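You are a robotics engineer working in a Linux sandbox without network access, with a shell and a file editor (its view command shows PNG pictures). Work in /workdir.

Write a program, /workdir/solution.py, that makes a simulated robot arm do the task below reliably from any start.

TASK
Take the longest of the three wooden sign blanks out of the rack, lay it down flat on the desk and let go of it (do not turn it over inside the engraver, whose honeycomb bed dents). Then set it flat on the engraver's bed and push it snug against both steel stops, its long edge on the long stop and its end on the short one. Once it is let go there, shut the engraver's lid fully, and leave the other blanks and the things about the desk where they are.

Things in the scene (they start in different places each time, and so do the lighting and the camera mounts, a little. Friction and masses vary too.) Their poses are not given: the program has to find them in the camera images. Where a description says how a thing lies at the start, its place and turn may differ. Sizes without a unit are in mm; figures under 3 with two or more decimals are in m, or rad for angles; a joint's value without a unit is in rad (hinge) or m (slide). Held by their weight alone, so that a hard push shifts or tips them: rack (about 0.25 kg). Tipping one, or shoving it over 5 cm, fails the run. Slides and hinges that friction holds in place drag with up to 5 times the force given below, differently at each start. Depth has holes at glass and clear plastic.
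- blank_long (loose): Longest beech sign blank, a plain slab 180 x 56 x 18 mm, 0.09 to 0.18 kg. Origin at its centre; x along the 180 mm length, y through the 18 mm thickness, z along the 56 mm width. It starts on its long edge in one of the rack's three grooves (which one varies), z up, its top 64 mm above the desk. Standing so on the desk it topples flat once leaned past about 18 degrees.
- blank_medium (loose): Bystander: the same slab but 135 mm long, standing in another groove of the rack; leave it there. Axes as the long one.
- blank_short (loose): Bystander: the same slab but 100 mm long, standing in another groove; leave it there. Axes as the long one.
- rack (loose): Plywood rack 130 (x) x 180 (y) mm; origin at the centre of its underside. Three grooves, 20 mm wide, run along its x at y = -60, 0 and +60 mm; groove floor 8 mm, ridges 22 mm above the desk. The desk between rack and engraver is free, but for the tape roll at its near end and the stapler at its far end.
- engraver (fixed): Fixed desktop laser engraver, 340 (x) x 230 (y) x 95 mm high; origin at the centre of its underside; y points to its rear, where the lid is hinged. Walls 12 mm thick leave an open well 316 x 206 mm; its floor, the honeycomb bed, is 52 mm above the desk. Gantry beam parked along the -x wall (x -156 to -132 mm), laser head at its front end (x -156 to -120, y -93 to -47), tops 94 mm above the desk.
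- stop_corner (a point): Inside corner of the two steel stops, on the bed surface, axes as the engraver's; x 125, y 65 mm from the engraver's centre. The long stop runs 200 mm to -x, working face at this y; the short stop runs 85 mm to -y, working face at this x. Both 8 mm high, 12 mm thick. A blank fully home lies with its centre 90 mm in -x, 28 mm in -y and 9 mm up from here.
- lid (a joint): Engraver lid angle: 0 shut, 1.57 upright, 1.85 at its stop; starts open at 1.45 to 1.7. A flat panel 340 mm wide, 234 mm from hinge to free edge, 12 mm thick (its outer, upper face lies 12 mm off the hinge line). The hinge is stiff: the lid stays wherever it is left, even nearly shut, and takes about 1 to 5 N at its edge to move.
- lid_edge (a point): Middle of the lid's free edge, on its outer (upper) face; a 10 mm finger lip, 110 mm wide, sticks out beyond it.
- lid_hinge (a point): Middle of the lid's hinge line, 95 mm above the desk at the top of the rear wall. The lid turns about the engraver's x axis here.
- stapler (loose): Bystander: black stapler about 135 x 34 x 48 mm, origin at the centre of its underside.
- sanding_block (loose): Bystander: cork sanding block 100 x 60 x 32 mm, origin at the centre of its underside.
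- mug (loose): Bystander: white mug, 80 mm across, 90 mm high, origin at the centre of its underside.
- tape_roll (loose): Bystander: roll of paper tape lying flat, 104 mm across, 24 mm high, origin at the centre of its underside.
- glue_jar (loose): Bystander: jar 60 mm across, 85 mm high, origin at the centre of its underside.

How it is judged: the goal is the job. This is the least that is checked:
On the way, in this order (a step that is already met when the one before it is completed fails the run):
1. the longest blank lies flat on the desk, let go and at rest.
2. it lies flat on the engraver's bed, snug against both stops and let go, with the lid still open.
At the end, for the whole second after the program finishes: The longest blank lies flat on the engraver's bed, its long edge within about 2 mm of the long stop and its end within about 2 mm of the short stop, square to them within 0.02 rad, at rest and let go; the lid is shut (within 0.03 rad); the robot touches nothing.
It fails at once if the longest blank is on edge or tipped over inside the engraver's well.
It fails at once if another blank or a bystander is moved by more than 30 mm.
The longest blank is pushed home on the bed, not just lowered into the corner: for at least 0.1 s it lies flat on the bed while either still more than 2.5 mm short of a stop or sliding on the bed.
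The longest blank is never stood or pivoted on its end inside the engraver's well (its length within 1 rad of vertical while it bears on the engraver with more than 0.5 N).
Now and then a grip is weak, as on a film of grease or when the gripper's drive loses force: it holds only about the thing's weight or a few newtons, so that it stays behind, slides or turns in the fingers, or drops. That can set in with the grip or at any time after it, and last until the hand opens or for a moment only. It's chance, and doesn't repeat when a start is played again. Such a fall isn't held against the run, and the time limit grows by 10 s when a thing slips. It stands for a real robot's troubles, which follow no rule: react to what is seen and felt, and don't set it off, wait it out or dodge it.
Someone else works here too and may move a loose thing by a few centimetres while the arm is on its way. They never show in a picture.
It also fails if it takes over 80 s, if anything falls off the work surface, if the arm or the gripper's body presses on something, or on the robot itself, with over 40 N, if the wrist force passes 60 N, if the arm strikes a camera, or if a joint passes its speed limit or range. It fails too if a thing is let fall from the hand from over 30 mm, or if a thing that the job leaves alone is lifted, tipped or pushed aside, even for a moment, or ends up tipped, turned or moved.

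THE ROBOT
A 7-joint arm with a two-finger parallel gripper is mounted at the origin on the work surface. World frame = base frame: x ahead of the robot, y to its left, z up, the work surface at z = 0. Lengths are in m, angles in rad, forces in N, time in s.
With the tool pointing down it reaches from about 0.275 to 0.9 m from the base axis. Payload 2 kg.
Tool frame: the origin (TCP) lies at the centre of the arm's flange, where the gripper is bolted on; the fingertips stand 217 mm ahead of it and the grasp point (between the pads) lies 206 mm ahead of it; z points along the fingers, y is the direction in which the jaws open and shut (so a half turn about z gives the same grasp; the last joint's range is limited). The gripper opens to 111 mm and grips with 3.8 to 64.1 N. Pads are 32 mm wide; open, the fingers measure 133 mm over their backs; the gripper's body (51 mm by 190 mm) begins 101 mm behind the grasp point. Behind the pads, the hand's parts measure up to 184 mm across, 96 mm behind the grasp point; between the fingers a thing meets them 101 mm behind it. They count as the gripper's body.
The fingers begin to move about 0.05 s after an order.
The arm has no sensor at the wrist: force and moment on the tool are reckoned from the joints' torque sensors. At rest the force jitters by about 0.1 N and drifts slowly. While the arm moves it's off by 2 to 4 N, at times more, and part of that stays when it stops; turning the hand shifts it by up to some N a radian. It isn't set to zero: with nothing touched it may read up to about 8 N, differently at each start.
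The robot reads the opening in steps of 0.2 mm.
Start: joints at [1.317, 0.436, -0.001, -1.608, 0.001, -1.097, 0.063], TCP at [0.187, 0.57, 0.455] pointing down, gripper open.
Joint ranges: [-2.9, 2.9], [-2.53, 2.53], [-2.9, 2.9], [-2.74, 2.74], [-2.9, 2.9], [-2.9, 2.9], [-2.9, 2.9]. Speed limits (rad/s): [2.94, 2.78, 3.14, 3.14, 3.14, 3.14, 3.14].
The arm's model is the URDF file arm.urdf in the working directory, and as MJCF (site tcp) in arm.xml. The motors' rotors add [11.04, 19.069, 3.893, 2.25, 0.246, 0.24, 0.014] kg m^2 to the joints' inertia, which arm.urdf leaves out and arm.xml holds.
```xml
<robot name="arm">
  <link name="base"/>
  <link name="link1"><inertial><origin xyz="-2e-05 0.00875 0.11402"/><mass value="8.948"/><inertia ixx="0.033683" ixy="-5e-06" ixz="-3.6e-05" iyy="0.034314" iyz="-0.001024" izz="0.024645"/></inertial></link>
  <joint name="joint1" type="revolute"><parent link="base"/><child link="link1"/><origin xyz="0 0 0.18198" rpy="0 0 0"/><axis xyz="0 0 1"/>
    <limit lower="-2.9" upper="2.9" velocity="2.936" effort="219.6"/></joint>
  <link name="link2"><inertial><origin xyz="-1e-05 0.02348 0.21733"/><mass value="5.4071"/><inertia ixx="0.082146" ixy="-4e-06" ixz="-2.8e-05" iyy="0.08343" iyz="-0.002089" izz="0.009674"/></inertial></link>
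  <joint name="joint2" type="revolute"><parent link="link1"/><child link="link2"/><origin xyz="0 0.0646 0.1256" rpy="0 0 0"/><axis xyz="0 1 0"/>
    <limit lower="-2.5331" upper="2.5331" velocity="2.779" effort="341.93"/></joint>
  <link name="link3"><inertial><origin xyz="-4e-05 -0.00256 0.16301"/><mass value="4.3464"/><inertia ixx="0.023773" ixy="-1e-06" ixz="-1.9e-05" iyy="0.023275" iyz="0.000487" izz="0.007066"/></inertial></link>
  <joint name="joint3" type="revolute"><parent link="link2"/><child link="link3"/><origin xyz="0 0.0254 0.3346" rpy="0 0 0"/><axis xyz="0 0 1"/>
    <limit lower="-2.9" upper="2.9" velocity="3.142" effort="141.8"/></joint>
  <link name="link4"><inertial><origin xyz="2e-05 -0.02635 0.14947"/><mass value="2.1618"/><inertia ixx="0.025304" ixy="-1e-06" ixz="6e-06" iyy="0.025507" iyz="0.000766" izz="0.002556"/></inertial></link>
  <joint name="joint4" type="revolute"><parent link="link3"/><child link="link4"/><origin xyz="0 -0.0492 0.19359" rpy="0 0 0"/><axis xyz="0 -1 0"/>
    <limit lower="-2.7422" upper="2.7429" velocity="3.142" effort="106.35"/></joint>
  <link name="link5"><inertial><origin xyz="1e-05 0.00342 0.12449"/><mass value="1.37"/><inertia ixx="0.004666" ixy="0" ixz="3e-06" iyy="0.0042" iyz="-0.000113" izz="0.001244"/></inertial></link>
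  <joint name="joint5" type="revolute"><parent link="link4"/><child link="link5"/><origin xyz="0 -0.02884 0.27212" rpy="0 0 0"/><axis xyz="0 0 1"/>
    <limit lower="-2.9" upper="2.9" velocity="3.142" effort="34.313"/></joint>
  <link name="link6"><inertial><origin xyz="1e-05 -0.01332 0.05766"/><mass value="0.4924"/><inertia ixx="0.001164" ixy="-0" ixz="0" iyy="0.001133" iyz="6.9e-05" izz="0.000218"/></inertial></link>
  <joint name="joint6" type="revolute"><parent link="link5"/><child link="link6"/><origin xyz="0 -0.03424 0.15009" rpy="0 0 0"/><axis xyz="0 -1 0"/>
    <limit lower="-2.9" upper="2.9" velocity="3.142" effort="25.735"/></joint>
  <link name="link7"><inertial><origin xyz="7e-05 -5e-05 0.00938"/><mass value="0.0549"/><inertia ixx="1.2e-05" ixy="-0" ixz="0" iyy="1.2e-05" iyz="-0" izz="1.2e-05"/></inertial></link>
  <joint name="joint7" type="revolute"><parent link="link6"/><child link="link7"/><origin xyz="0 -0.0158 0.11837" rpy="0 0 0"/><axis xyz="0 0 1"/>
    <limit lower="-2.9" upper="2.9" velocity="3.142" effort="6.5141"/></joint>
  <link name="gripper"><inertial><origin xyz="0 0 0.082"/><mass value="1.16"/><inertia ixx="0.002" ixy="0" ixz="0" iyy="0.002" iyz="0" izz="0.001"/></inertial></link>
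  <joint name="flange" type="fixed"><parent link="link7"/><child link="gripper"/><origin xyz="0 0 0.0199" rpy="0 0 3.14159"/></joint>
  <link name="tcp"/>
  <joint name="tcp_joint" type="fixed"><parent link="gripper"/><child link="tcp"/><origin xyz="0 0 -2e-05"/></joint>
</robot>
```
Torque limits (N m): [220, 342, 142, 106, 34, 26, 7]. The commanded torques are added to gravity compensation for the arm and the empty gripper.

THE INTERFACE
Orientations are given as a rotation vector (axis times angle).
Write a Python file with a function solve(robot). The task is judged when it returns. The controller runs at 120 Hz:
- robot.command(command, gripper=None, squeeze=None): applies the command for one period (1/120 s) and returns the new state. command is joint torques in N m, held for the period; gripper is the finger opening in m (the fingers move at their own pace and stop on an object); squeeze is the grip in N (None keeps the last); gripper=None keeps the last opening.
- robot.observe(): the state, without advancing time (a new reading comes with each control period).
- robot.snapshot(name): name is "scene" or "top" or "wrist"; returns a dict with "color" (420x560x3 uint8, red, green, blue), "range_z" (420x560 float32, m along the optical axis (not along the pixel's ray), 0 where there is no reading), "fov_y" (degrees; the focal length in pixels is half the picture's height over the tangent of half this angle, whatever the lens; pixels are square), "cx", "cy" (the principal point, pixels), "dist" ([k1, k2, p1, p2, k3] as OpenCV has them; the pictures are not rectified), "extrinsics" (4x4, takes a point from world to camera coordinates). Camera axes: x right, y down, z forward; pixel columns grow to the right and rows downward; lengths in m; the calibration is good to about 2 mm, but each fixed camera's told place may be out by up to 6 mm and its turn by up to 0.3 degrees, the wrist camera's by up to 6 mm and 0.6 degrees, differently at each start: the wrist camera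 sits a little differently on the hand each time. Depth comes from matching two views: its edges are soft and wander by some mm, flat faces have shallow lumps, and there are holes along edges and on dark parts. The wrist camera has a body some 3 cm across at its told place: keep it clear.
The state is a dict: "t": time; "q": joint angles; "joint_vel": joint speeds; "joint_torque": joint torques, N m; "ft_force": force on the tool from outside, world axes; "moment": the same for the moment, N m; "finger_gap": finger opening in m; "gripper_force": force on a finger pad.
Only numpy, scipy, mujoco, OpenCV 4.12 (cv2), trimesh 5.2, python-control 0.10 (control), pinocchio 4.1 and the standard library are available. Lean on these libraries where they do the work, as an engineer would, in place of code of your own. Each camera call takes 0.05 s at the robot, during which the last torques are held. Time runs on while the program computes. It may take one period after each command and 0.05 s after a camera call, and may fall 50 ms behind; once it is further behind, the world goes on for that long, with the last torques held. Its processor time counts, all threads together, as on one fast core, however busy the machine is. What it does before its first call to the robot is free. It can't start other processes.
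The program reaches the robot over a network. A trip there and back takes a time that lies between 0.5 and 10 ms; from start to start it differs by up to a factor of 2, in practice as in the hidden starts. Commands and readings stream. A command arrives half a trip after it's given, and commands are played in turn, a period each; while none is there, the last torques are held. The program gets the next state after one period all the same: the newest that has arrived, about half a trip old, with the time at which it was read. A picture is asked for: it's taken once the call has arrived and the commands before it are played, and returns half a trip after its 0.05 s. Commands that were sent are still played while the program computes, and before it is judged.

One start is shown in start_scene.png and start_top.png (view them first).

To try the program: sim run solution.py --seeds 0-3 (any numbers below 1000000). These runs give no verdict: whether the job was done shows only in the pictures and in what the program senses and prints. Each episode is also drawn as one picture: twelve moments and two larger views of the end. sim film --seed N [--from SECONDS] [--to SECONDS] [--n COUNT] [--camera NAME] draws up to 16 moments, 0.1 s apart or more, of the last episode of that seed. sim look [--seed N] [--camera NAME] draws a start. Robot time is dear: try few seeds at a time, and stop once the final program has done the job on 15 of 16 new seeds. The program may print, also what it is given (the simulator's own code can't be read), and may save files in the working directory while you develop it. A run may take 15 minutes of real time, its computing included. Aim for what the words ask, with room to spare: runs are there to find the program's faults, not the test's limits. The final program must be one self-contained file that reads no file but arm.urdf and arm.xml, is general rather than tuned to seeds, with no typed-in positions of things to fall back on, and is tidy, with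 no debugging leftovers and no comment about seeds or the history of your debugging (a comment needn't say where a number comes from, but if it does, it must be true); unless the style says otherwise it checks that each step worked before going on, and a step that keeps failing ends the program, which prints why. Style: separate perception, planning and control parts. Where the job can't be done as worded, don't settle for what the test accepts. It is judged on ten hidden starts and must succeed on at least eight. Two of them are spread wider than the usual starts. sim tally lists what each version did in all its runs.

View /workdir/start_scene.png

View /workdir/start_top.png

```bash
cd /workdir; ls -la; cat arm.xml; sim --help; nproc; python -V
```

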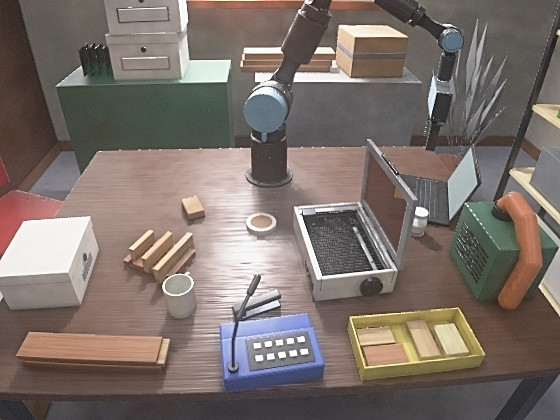

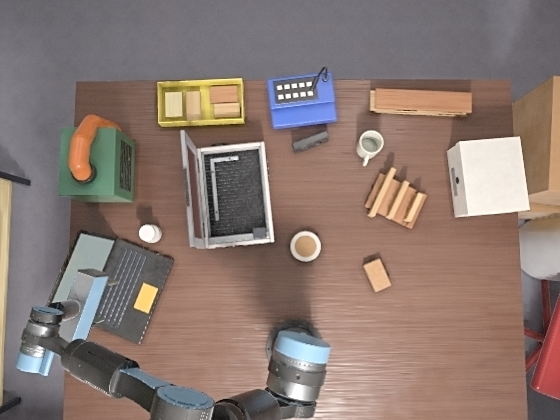

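```text
total 680
drwxr-xr-x  3 agent agent   4096 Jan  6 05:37 .
drwxr-xr-x 23 root  root    4096 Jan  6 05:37 ..
-rw-r--r--  1 agent agent   3481 Jan  1  1970 arm.urdf
-rw-r--r--  1 agent agent   2413 Jan  1  1970 arm.xml
drwxr-xr-x  2 agent agent   4096 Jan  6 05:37 pics
-rw-r--r--  1 agent agent 357342 Jan  1  1970 start_scene.png
-rw-r--r--  1 agent agent 314279 Jan  1  1970 start_top.png
<mujoco model="arm">
  <compiler angle="radian" eulerseq="XYZ"/>
  <worldbody>
    <body name="link1" pos="0 0 0.18198" euler="0 0 0">
      <joint name="joint1" axis="0 0 1" range="-2.9 2.9" armature="11"/>
      <inertial pos="-2e-05 0.00875 0.11402" mass="8.948" fullinertia="0.033683 0.034314 0.024645 -5e-06 -3.6e-05 -0.001024"/>
      <body name="link2" pos="0 0.0646 0.1256" euler="0 0 0">
        <joint name="joint2" axis="0 1 0" range="-2.5331 2.5331" armature="19.1"/>
        <inertial pos="-1e-05 0.02348 0.21733" mass="5.4071" fullinertia="0.082146 0.08343 0.009674 -4e-06 -2.8e-05 -0.002089"/>
        <body name="link3" pos="0 0.0254 0.3346" euler="0 0 0">
          <joint name="joint3" axis="0 0 1" range="-2.9 2.9" armature="3.89"/>
          <inertial pos="-4e-05 -0.00256 0.16301" mass="4.3464" fullinertia="0.023773 0.023275 0.007066 -1e-06 -1.9e-05 0.000487"/>
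          <body name="link4" pos="0 -0.0492 0.19359" euler="0 0 0">
            <joint name="joint4" axis="0 -1 0" range="-2.7422 2.7429" armature="2.25"/>
            <inertial pos="2e-05 -0.02635 0.14947" mass="2.1618" fullinertia="0.025304 0.025507 0.002556 -1e-06 6e-06 0.000766"/>
            <body name="link5" pos="0 -0.02884 0.27212" euler="0 0 0">
              <joint name="joint5" axis="0 0 1" range="-2.9 2.9" armature="0.246"/>
              <inertial pos="1e-05 0.00342 0.12449" mass="1.37" fullinertia="0.004666 0.0042 0.001244 0 3e-06 -0.000113"/>
              <body name="link6" pos="0 -0.03424 0.15009" euler="0 0 0">
                <joint name="joint6" axis="0 -1 0" range="-2.9 2.9" armature="0.24"/>
                <inertial pos="1e-05 -0.01332 0.05766" mass="0.4924" fullinertia="0.001164 0.001133 0.000218 -0 0 6.9e-05"/>
                <body name="link7" pos="0 -0.0158 0.11837" euler="0 0 0">
                  <joint name="joint7" axis="0 0 1" range="-2.9 2.9" armature="0.0138"/>
                  <inertial pos="7e-05 -5e-05 0.00938" mass="0.0549" fullinertia="1.2e-05 1.2e-05 1.2e-05 -0 0 -0"/>
                  <body name="gripper" pos="0 0 0.0199" euler="0 0 3.14159">
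                    <inertial pos="0 0 0.082" mass="1.16" diaginertia="0.002 0.002 0.001"/>
                    <site name="tcp" pos="0 0 -2e-05"/>
                  </body>
                </body>
              </body>
            </body>
          </body>
        </body>
      </body>
    </body>
  </worldbody>
</mujoco>usage: sim [-h] {run,look,film,tally} ...

positional arguments:
  {run,look,film,tally}

options:
  -h, --help            show this help message and exit
4
Python 3.13.15
```

```bash
cd /workdir; for c in run look film tally; do sim $c --help; done; ls pics; for s in 1 2 3 4 5 6; do sim look --seed $s --camera top; done; sim look --seed 0 --camera wrist; ls pics
```

```text
usage: sim run [-h] [--seeds SEEDS] [--film] program

positional arguments:
  program

options:
  -h, --help     show this help message and exit
  --seeds SEEDS
  --film
usage: sim look [-h] [--seed SEED] [--camera CAMERA]

options:
  -h, --help       show this help message and exit
  --seed SEED
  --camera CAMERA
usage: sim film [-h] [--seed SEED] [--from START] [--to STOP] [--n N]
                [--camera CAMERA]

options:
  -h, --help       show this help message and exit
  --seed SEED
  --from START
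  --to STOP
  --n N
  --camera CAMERA
usage: sim tally [-h] [program]

positional arguments:
  program

options:
  -h, --help  show this help message and exit
picture: /workdir/pics/look_1.png
picture: /workdir/pics/look_2.png
picture: /workdir/pics/look_3.png
picture: /workdir/pics/look_4.png
picture: /workdir/pics/look_5.png
picture: /workdir/pics/look_6.png
picture: /workdir/pics/look_7.png
look_1.png
look_2.png
look_3.png
look_4.png
look_5.png
look_6.png
look_7.png
```

```bash
cd /workdir; python -c "
import cv2,numpy as np
im=[cv2.imread(f'pics/look_{i}.png') for i in range(1,8)]
print([i.shape for i in im])
cv2.imwrite('pics/m.png',np.vstack([np.hstack(im[0:3]),np.hstack(im[3:6])]))"
```

View /workdir/pics/m.png

View /workdir/pics/look_7.png

```text
[(420, 560, 3), (420, 560, 3), (420, 560, 3), (420, 560, 3), (420, 560, 3), (420, 560, 3), (420, 560, 3)]
```

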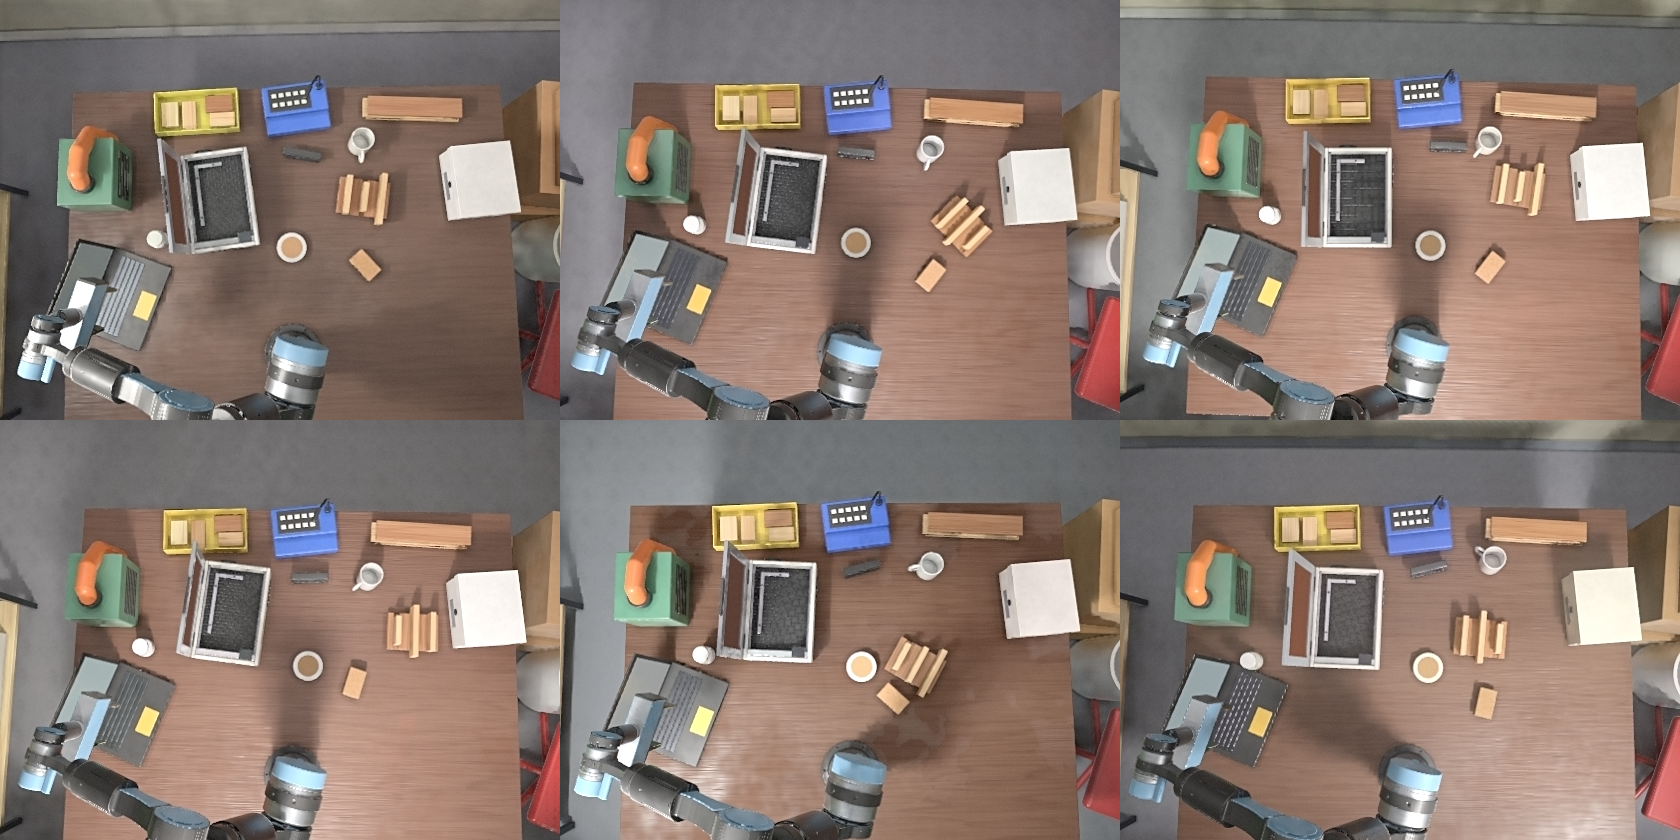

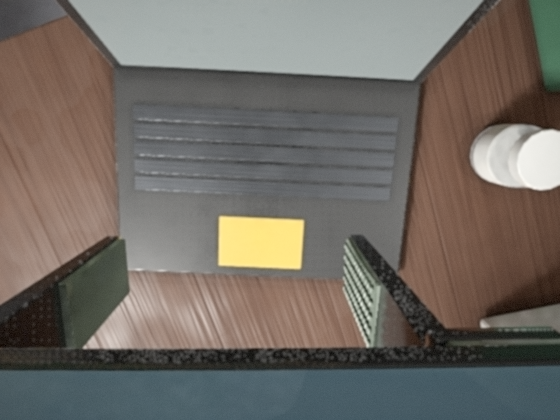

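```bash
cd /workdir; mkdir -p dev data; cat > dev/probe0.py <<'E'
import numpy as np, pickle, time, os
def solve(robot):
    s=robot.observe(); print(s)
    d={n:robot.snapshot(n) for n in ('scene','top','wrist')}
    d['s']=robot.observe()
    for n in ('scene','top','wrist'):
        print(n,{k:v for k,v in d[n].items() if k not in('color','range_z')}, np.linalg.inv(d[n]['extrinsics']))
    print(d['s'])
    i=len([f for f in os.listdir('/workdir/data') if f.startswith('p0_')])
    pickle.dump(d,open(f'/workdir/data/p0_{i}_{os.getpid()}.pkl','wb'))
E
sim run dev/probe0.py --seeds 0-1; ls data pics
```

```text
seed 0: ran (1.45 s)
  peaks (forces smoothed over 0.04 s; joint_speed as a share of its limit): {'wrist_N': 0.04, 'joint_speed': 0.0}
  printed:
    {'t': 0.0, 'q': array([ 1.31737897e+00,  4.36958243e-01, -1.09330321e-03, -1.60900020e+00,
            7.11506425e-04, -1.09716649e+00,  6.30387778e-02]), 'joint_vel': array([-0.00339142, -0.00140609, -0.00279553, -0.00011097,  0.00159218,
            0.00519296,  0.00051532]), 'joint_torque': array([  1.00604603, -40.88969999,  -1.39987781,  13.88005238,
            -0.27400132,  -0.64702851,  -0.1189673 ]), 'ft_force': array([ 2.13703892,  1.76391227, -2.80506078]), 'moment': array([ 0.22326677, -0.47837524, -0.13148463]), 'gripper_force': 0.0, 'finger_gap': 0.111088}
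    scene {'fov_y': 55.211165740482336, 'cx': 280.4690187318915, 'cy': 205.19814464147433, 'dist': array([-0.09445776,  0.        ,  0.        ,  0.        ,  0.        ]), 'extrinsics': array([[ 0.06631885,  0.99777925,  0.00619577, -0.06929922],
           [ 0.5803923 , -0.03352423, -0.81364667, -0.11157595],
           [-0.81163205,  0.05755609, -0.58132668,  1.66783519],
           [ 0.        ,  0.        ,  0.        ,  1.        ]])} [[ 0.06631885  0.5803923  -0.81163205  1.42302216]
     [ 0.99777925 -0.03352423  0.05755609 -0.03058925]
     [ 0.00619577 -0.81364667 -0.58132668  0.87920305]
     [ 0.          0.          0.          1.        ]]
    top {'fov_y': 48.104403974175014, 'cx': 282.1825287377125, 'cy': 209.21516672752313, 'dist': array([-0.02639151,  0.        ,  0.        ,  0.        ,  0.        ]), 'extrinsics': array([[-7.34272397e-03, -9.99972387e-01,  1.14424460e-03,
             2.47916456e-02],
           [-9.94610053e-01,  7.18498822e-03, -1.03437026e-01,
             4.99483449e-01],
           [ 1.03425949e-01, -1.89758671e-03, -9.94635346e-01,
             1.61929753e+00],
           [ 0.00000000e+00,  0.00000000e+00,  0.00000000e+00,
             1.00000000e+00]])} [[-7.34272397e-03 -9.94610053e-01  1.03425949e-01  3.29495915e-01]
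     [-9.99972387e-01  7.18498822e-03 -1.89758671e-03  2.42749358e-02]
     [ 1.14424460e-03 -1.03437026e-01 -9.94635346e-01  1.66224727e+00]
     [ 0.00000000e+00  0.00000000e+00  0.00000000e+00  1.00000000e+00]]
    wrist {'fov_y': 55.38291375958819, 'cx': 276.74920845550554, 'cy': 210.81653641859353, 'dist': array([-0.02605631,  0.        ,  0.        ,  0.        ,  0.        ]), 'extrinsics': array([[ 0.94952402, -0.31369254,  0.00106507, -0.02260944],
           [-0.30629526, -0.92638923,  0.21905755,  0.55627831],
           [-0.06773005, -0.20832663, -0.97571136,  0.56986395],
           [ 0.        ,  0.        ,  0.        ,  1.        ]])} [[ 0.94952402 -0.30629526 -0.06773005  0.23045052]
     [-0.31369254 -0.92638923 -0.20832663  0.62695566]
     [ 0.00106507  0.21905755 -0.97571136  0.43418985]
     [ 0.          0.          0.          1.        ]]
    {'t': 0.15, 'q': array([ 1.31741573e+00,  4.36927423e-01, -1.11588965e-03, -1.60901119e+00,
            7.28426409e-04, -1.09713593e+00,  6.29949927e-02]), 'joint_vel': array([-0.00230355, -0.00142293, -0.00322941, -0.001594  ,  0.00050619,
            0.00011264, -0.00185383]), 'joint_torque': array([  1.05289907, -40.86969941,  -1.38310966,  13.83497188,
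            -0.26373894,  -0.65008852,  -0.13137764]), 'ft_force': array([ 2.15625425,  1.79181367, -2.83609683]), 'moment': array([ 0.21461131, -0.48584988, -0.12494951]), 'gripper_force': 0.0, 'finger_gap': 0.111088}
seed 1: ran (1.45 s)
  peaks (forces smoothed over 0.04 s; joint_speed as a share of its limit): {'wrist_N': 0.04, 'joint_speed': 0.0}
  printed:
    {'t': 0.0, 'q': array([ 1.31740377e+00,  4.36980976e-01, -1.12789748e-03, -1.60902490e+00,
            7.18513835e-04, -1.09710088e+00,  6.29897468e-02]), 'joint_vel': array([-0.00289877, -0.00015493,  0.0036321 ,  0.00280355,  0.00201508,
            0.0026357 ,  0.00148052]), 'joint_torque': array([  0.53456514, -39.32206487,  -1.36072596,  15.46417814,
            -0.81497174,   0.61436149,  -0.12404994]), 'ft_force': array([-0.38476817, -3.35245575, -0.76840451]), 'moment': array([-0.13538951,  0.03881189, -0.13125224]), 'gripper_force': 0.0, 'finger_gap': 0.111088}
    scene {'fov_y': 55.211165740482336, 'cx': 280.4690187318915, 'cy': 205.19814464147433, 'dist': array([-0.09445776,  0.        ,  0.        ,  0.        ,  0.        ]), 'extrinsics': array([[ 0.09552244,  0.99539171,  0.00841498, -0.09150956],
           [ 0.56036249, -0.04678423, -0.82692509, -0.10610433],
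           [-0.82272069,  0.08370534, -0.56224912,  1.65015599],
           [ 0.        ,  0.        ,  0.        ,  1.        ]])} [[ 0.09552244  0.56036249 -0.82272069  1.42581559]
     [ 0.99539171 -0.04678423  0.08370534 -0.05200301]
     [ 0.00841498 -0.82692509 -0.56224912  0.84082848]
     [ 0.          0.          0.          1.        ]]
    top {'fov_y': 48.104403974175014, 'cx': 282.1825287377125, 'cy': 209.21516672752313, 'dist': array([-0.02639151,  0.        ,  0.        ,  0.        ,  0.        ]), 'extrinsics': array([[-0.02008084, -0.99979052, -0.00395824,  0.04776813],
           [-0.99366901,  0.02039529, -0.11048045,  0.49527644],
           [ 0.11053804,  0.00171464, -0.99387042,  1.6384422 ],
           [ 0.        ,  0.        ,  0.        ,  1.        ]])} [[-0.02008084 -0.99366901  0.11053804  0.31198989]
     [-0.99979052  0.02039529  0.00171464  0.03484748]
     [-0.00395824 -0.11048045 -0.99387042  1.68330667]
     [ 0.          0.          0.          1.        ]]
    wrist {'fov_y': 55.38291375958819, 'cx': 276.74920845550554, 'cy': 210.81653641859353, 'dist': array([-0.02605631,  0.        ,  0.        ,  0.        ,  0.        ]), 'extrinsics': array([[ 0.94952402, -0.31369254,  0.00106507, -0.02260678],
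           [-0.30629526, -0.92638923,  0.21905755,  0.55627878],
           [-0.06773005, -0.20832663, -0.97571136,  0.5698632 ],
           [ 0.        ,  0.        ,  0.        ,  1.        ]])} [[ 0.94952402 -0.30629526 -0.06773005  0.23044809]
     [-0.31369254 -0.92638923 -0.20832663  0.62695678]
     [ 0.00106507  0.21905755 -0.97571136  0.43418902]
     [ 0.          0.          0.          1.        ]]
    {'t': 0.15, 'q': array([ 1.31741315e+00,  4.36972722e-01, -1.12325572e-03, -1.60901182e+00,
            6.97231506e-04, -1.09711932e+00,  6.29805451e-02]), 'joint_vel': array([-0.00012533, -0.00307773,  0.00069557, -0.0010874 , -0.00027582,
            0.00216278, -0.0001637 ]), 'joint_torque': array([  0.53040483, -39.30558699,  -1.37450165,  15.39766155,
            -0.83392405,   0.60977272,  -0.12531766]), 'ft_force': array([-0.34428552, -3.36435901, -0.77004907]), 'moment': array([-0.14963782,  0.05355718, -0.13891496]), 'gripper_force': 0.0, 'finger_gap': 0.111088}
2 run
data:
p0_0_1260.pkl
p0_1_1259.pkl

pics:
look_1.png
look_2.png
look_3.png
look_4.png
look_5.png
look_6.png
look_7.png
m.png
```

```bash
cd /workdir; cat > dev/v0.py <<'E'
import pickle,numpy as np,cv2,mujoco,glob
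np.set_printoptions(precision=4,suppress=True)
d=pickle.load(open(sorted(glob.glob('data/p0_*'))[0],'rb'))
m=mujoco.MjModel.from_xml_path('arm.xml');D=mujoco.MjData(m);D.qpos[:]=d['s']['q'];mujoco.mj_forward(m,D)
T=np.eye(4);T[:3,:3]=D.site_xmat[0].reshape(3,3);T[:3,3]=D.site_xpos[0];print(T);print(np.linalg.inv(T)@np.linalg.inv(d['wrist']['extrinsics']))
print(D.xpos)
def cloud(s):
    h,w=s['range_z'].shape;f=h/2/np.tan(np.radians(s['fov_y'])/2)
    K=np.array([[f,0,s['cx']],[0,f,s['cy']],[0,0,1]])
    u,v=np.meshgrid(np.arange(w),np.arange(h))
    n=cv2.undistortPoints(np.stack([u,v],-1).reshape(-1,1,2).astype(np.float64),K,s['dist']).reshape(h,w,2)
    z=s['range_z'];P=np.dstack([n*z[...,None],z]);E=np.linalg.inv(s['extrinsics'])
    return P@E[:3,:3].T+E[:3,3],z>0
o=[]
for n in('top','scene','wrist'):
    P,ok=cloud(d[n]);im=cv2.applyColorMap(np.clip((P[...,2]+.01)/.13*255,0,255).astype(np.uint8),cv2.COLORMAP_TURBO);im[~ok]=0
    c=d[n]['color'][...,::-1]
    if n=='top': im=cv2.resize(im[90:300,160:440],(560,420),interpolation=0);c=cv2.resize(c[90:300,160:440],(560,420))
    if n=='scene': im=cv2.resize(im[130:340,130:410],(560,420),interpolation=0);c=cv2.resize(c[130:340,130:410],(560,420))
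    o.append(np.vstack([c,im]))
cv2.imwrite('pics/m.png',np.hstack(o))
P,ok=cloud(d['wrist']);Q=(P-T[:3,3])@T[:3,:3]
for (u,v) in [(115,250),(100,290),(70,330),(355,260),(360,300),(385,300),(280,360),(280,400),(500,340)]: print(u,v,Q[v,u],ok[v,u])
E
python dev/v0.py
```

View /workdir/pics/m.png

```text
[[ 0.3124  0.95   -0.0005  0.1874]
 [ 0.95   -0.3124 -0.0014  0.5698]
 [-0.0015 -0.     -1.      0.4548]
 [ 0.      0.      0.      1.    ]]
[[-0.0014 -0.976  -0.2176  0.0678]
 [ 1.     -0.0016  0.0008  0.0231]
 [-0.0011 -0.2176  0.976   0.0205]
 [ 0.      0.      0.      1.    ]]
[[ 0.      0.      0.    ]
 [ 0.      0.      0.182 ]
 [-0.0625  0.0162  0.3076]
 [-0.0516  0.1596  0.6107]
 [ 0.0165  0.2266  0.7862]
 [ 0.1054  0.4535  0.6617]
 [ 0.1721  0.574   0.593 ]
 [ 0.1874  0.5699  0.4746]
 [ 0.1874  0.5698  0.4547]]
115 250 [0.0678 0.0231 0.0205] False
100 290 [-0.0091 -0.0599  0.1949] True
70 330 [-0.0132 -0.0596  0.165 ] True
355 260 [0.013  0.0549 0.1742] True
360 300 [0.0039 0.0537 0.1563] True
385 300 [0.0131 0.0571 0.1365] True
280 360 [0.0226 0.0237 0.0898] True
280 400 [0.0225 0.0236 0.0784] True
500 340 [0.0221 0.0711 0.0973] True
```

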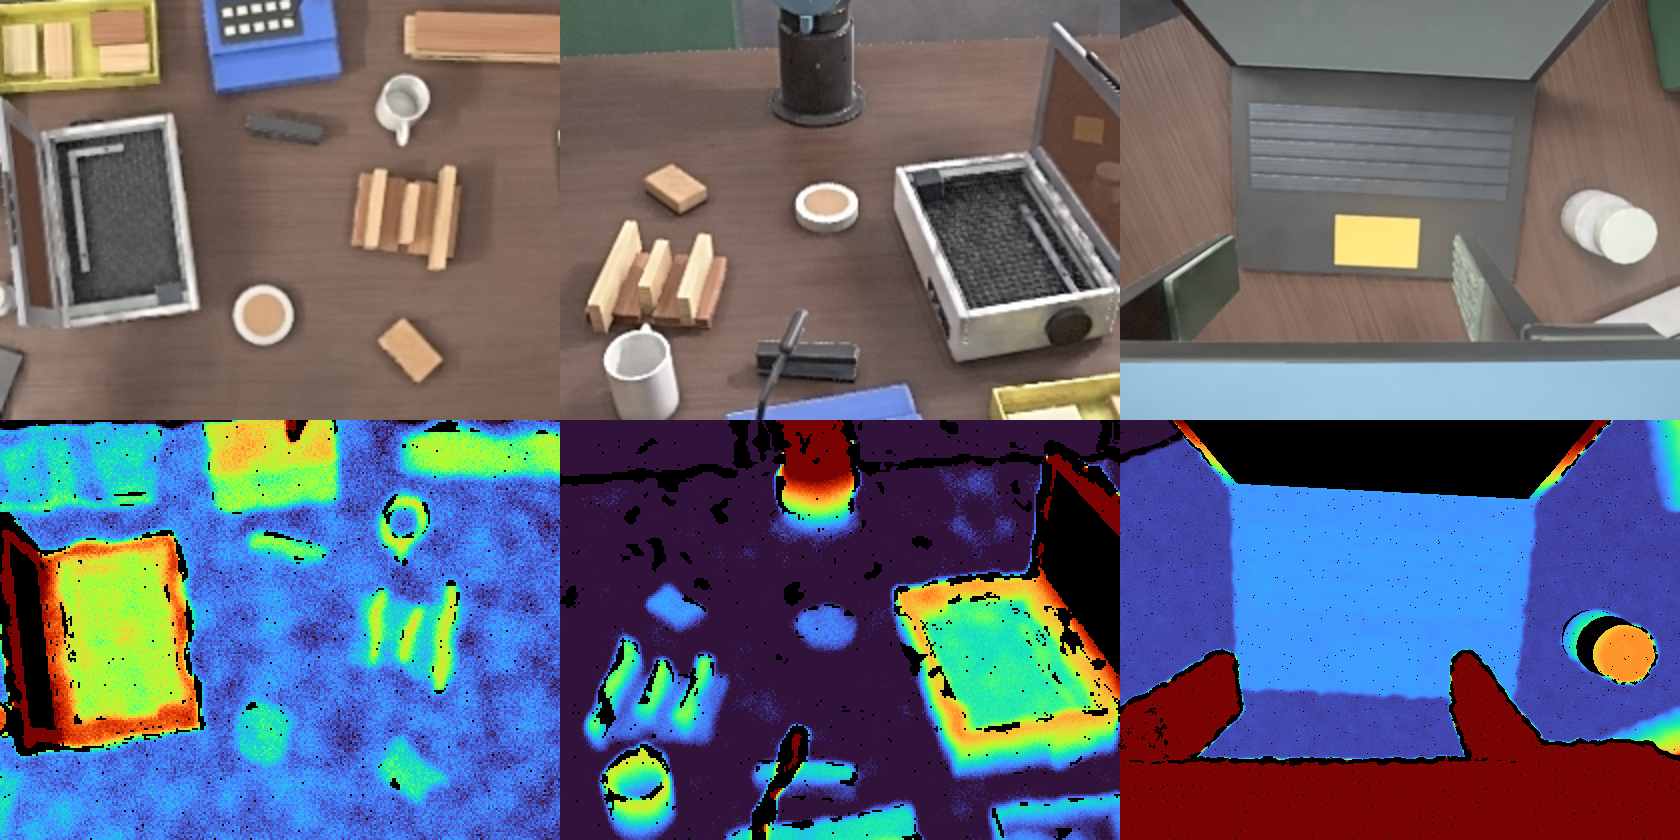

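```bash
cd /workdir; cat > dev/probe1.py <<'E'
import numpy as np, pickle, time, os, mujoco
from scipy.spatial.transform import Rotation as Rot
DT=1/120
def down(y): return np.array([[np.cos(y),np.sin(y),0],[np.sin(y),-np.cos(y),0],[0,0,-1.]])
class Arm:
    def __init__(s,r):
        s.r=r;s.m=mujoco.MjModel.from_xml_path('arm.xml');s.m.opt.gravity[:]=0;s.d=mujoco.MjData(s.m)
        s.s=r.observe();s.q=s.s['q'].copy();s.v=np.zeros(7);s.I=np.zeros(7);s.log=[];s.M=np.zeros((7,7));s.hist=[]
        s.p,s.R,_=s.fk(s.q);s.g=None
    def fk(s,q):
        s.d.qpos[:]=q;mujoco.mj_kinematics(s.m,s.d);mujoco.mj_comPos(s.m,s.d)
        R=s.d.site_xmat[0].reshape(3,3).copy();p=s.d.site_xpos[0]+R[:,2]*.217
        J=np.zeros((6,7));mujoco.mj_jac(s.m,s.d,J[:3],J[3:],p,s.m.nbody-1);return p,R,J
    def step(s,p,R):
        q=s.q.copy();k=[0,1,3,4,5,6]
        for _ in range(2):
            p0,R0,J=s.fk(q);q[k]+=np.linalg.solve(J[:,k],np.r_[p-p0,Rot.from_matrix(R@R0.T).as_rotvec()])
        v=(q-s.q)/DT;a=(v-s.v)/DT
        e=s.q-s.v*DT*1.0-s.s['q'];ev=s.v-a*DT*.5-s.s['joint_vel']
        s.d.qpos[:]=q;s.d.qvel[:]=v;mujoco.mj_forward(s.m,s.d)
        M=np.array([ (lambda o:(mujoco.mj_mulM(s.m,s.d,o,x),o)[1])(np.zeros(7)) for x in np.eye(7)])
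        w=20
        s.I+=M@(e*w*w*4*DT)
        tau=M@(a+w*w*e+1.7*w*ev)+s.d.qfrc_bias+s.I
        s.log.append(np.r_[s.s['t'],s.q,s.v,s.s['q'],s.s['joint_vel'],tau,M@a+s.d.qfrc_bias,s.s['ft_force'],s.s['finger_gap'],s.s['gripper_force']])
        s.q,s.v,s.p,s.R=q,v,p,R
        s.s=s.r.command(tau,gripper=s.g)
    def move(s,p,R,T):
        p0,R0=s.p,s.R;p=np.array(p);rv=Rot.from_matrix(R@R0.T).as_rotvec();n=int(T/DT)
        for i in range(1,n+1):
            u=i/n;u=u**3*(10-15*u+6*u*u);s.step(p0+u*(p-p0),Rot.from_rotvec(rv*u).as_matrix()@R0)
    def wait(s,T): s.move(s.p,s.R,T)
def solve(robot):
    a=Arm(robot);D=[]
    def snap(n='wrist'):
        a.wait(.3);a.s=robot.command(a.I);x=robot.snapshot(n);a.s=robot.observe();x['s']=a.s;x['name']=n;D.append(x)
    snap('top');snap('scene');snap()
    a.move([.17,.52,.42],a.R,1.)
    a.move([.52,.10,.40],down(0),1.6);snap()
    a.move([.55,.14,.27],down(-1.57),1.5);snap();snap('scene');snap('top')
    a.move([.55,-.1,.3],down(0),1.5);snap()
    a.move([.55,-.33,.2],down(0),1.2);snap()
    a.move([.55,-.33,.2],down(-1.57),1.3);snap()
    a.move([.55,-.33,.2],down(-3.0),1.3);snap()
    a.move([.55,-.33,.2],down(-1.5),1.3);a.g=.05
    a.move([.55,-.33,.11],down(0),1.3);snap()
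    a.move([.55,-.30,.11],down(0),1.5);a.g=0.;a.wait(.6);snap();snap('scene')
    pickle.dump((D,np.array(a.log)),open(f'/workdir/data/p1_{os.getpid()}.pkl','wb'));print(os.getpid())
E
sim run dev/probe1.py --seeds 1-2; ls data pics
```

```text
seed 1: ran (20.42 s)
  peaks (forces smoothed over 0.04 s; joint_speed as a share of its limit): {'wrist_N': 1.53, 'joint_speed': 0.82}
  printed:
    1559
seed 2: ran (20.42 s)
  peaks (forces smoothed over 0.04 s; joint_speed as a share of its limit): {'wrist_N': 1.52, 'joint_speed': 0.82}
  printed:
    1560
seed 1 drawn, picture: /workdir/pics/film_4_1.png
seed 2 drawn, picture: /workdir/pics/film_4_2.png
2 run
data:
p0_0_1260.pkl
p0_1_1259.pkl
p1_1559.pkl
p1_1560.pkl

pics:
film_4_1.png
film_4_2.png
look_1.png
look_2.png
look_3.png
look_4.png
look_5.png
look_6.png
look_7.png
m.png
```

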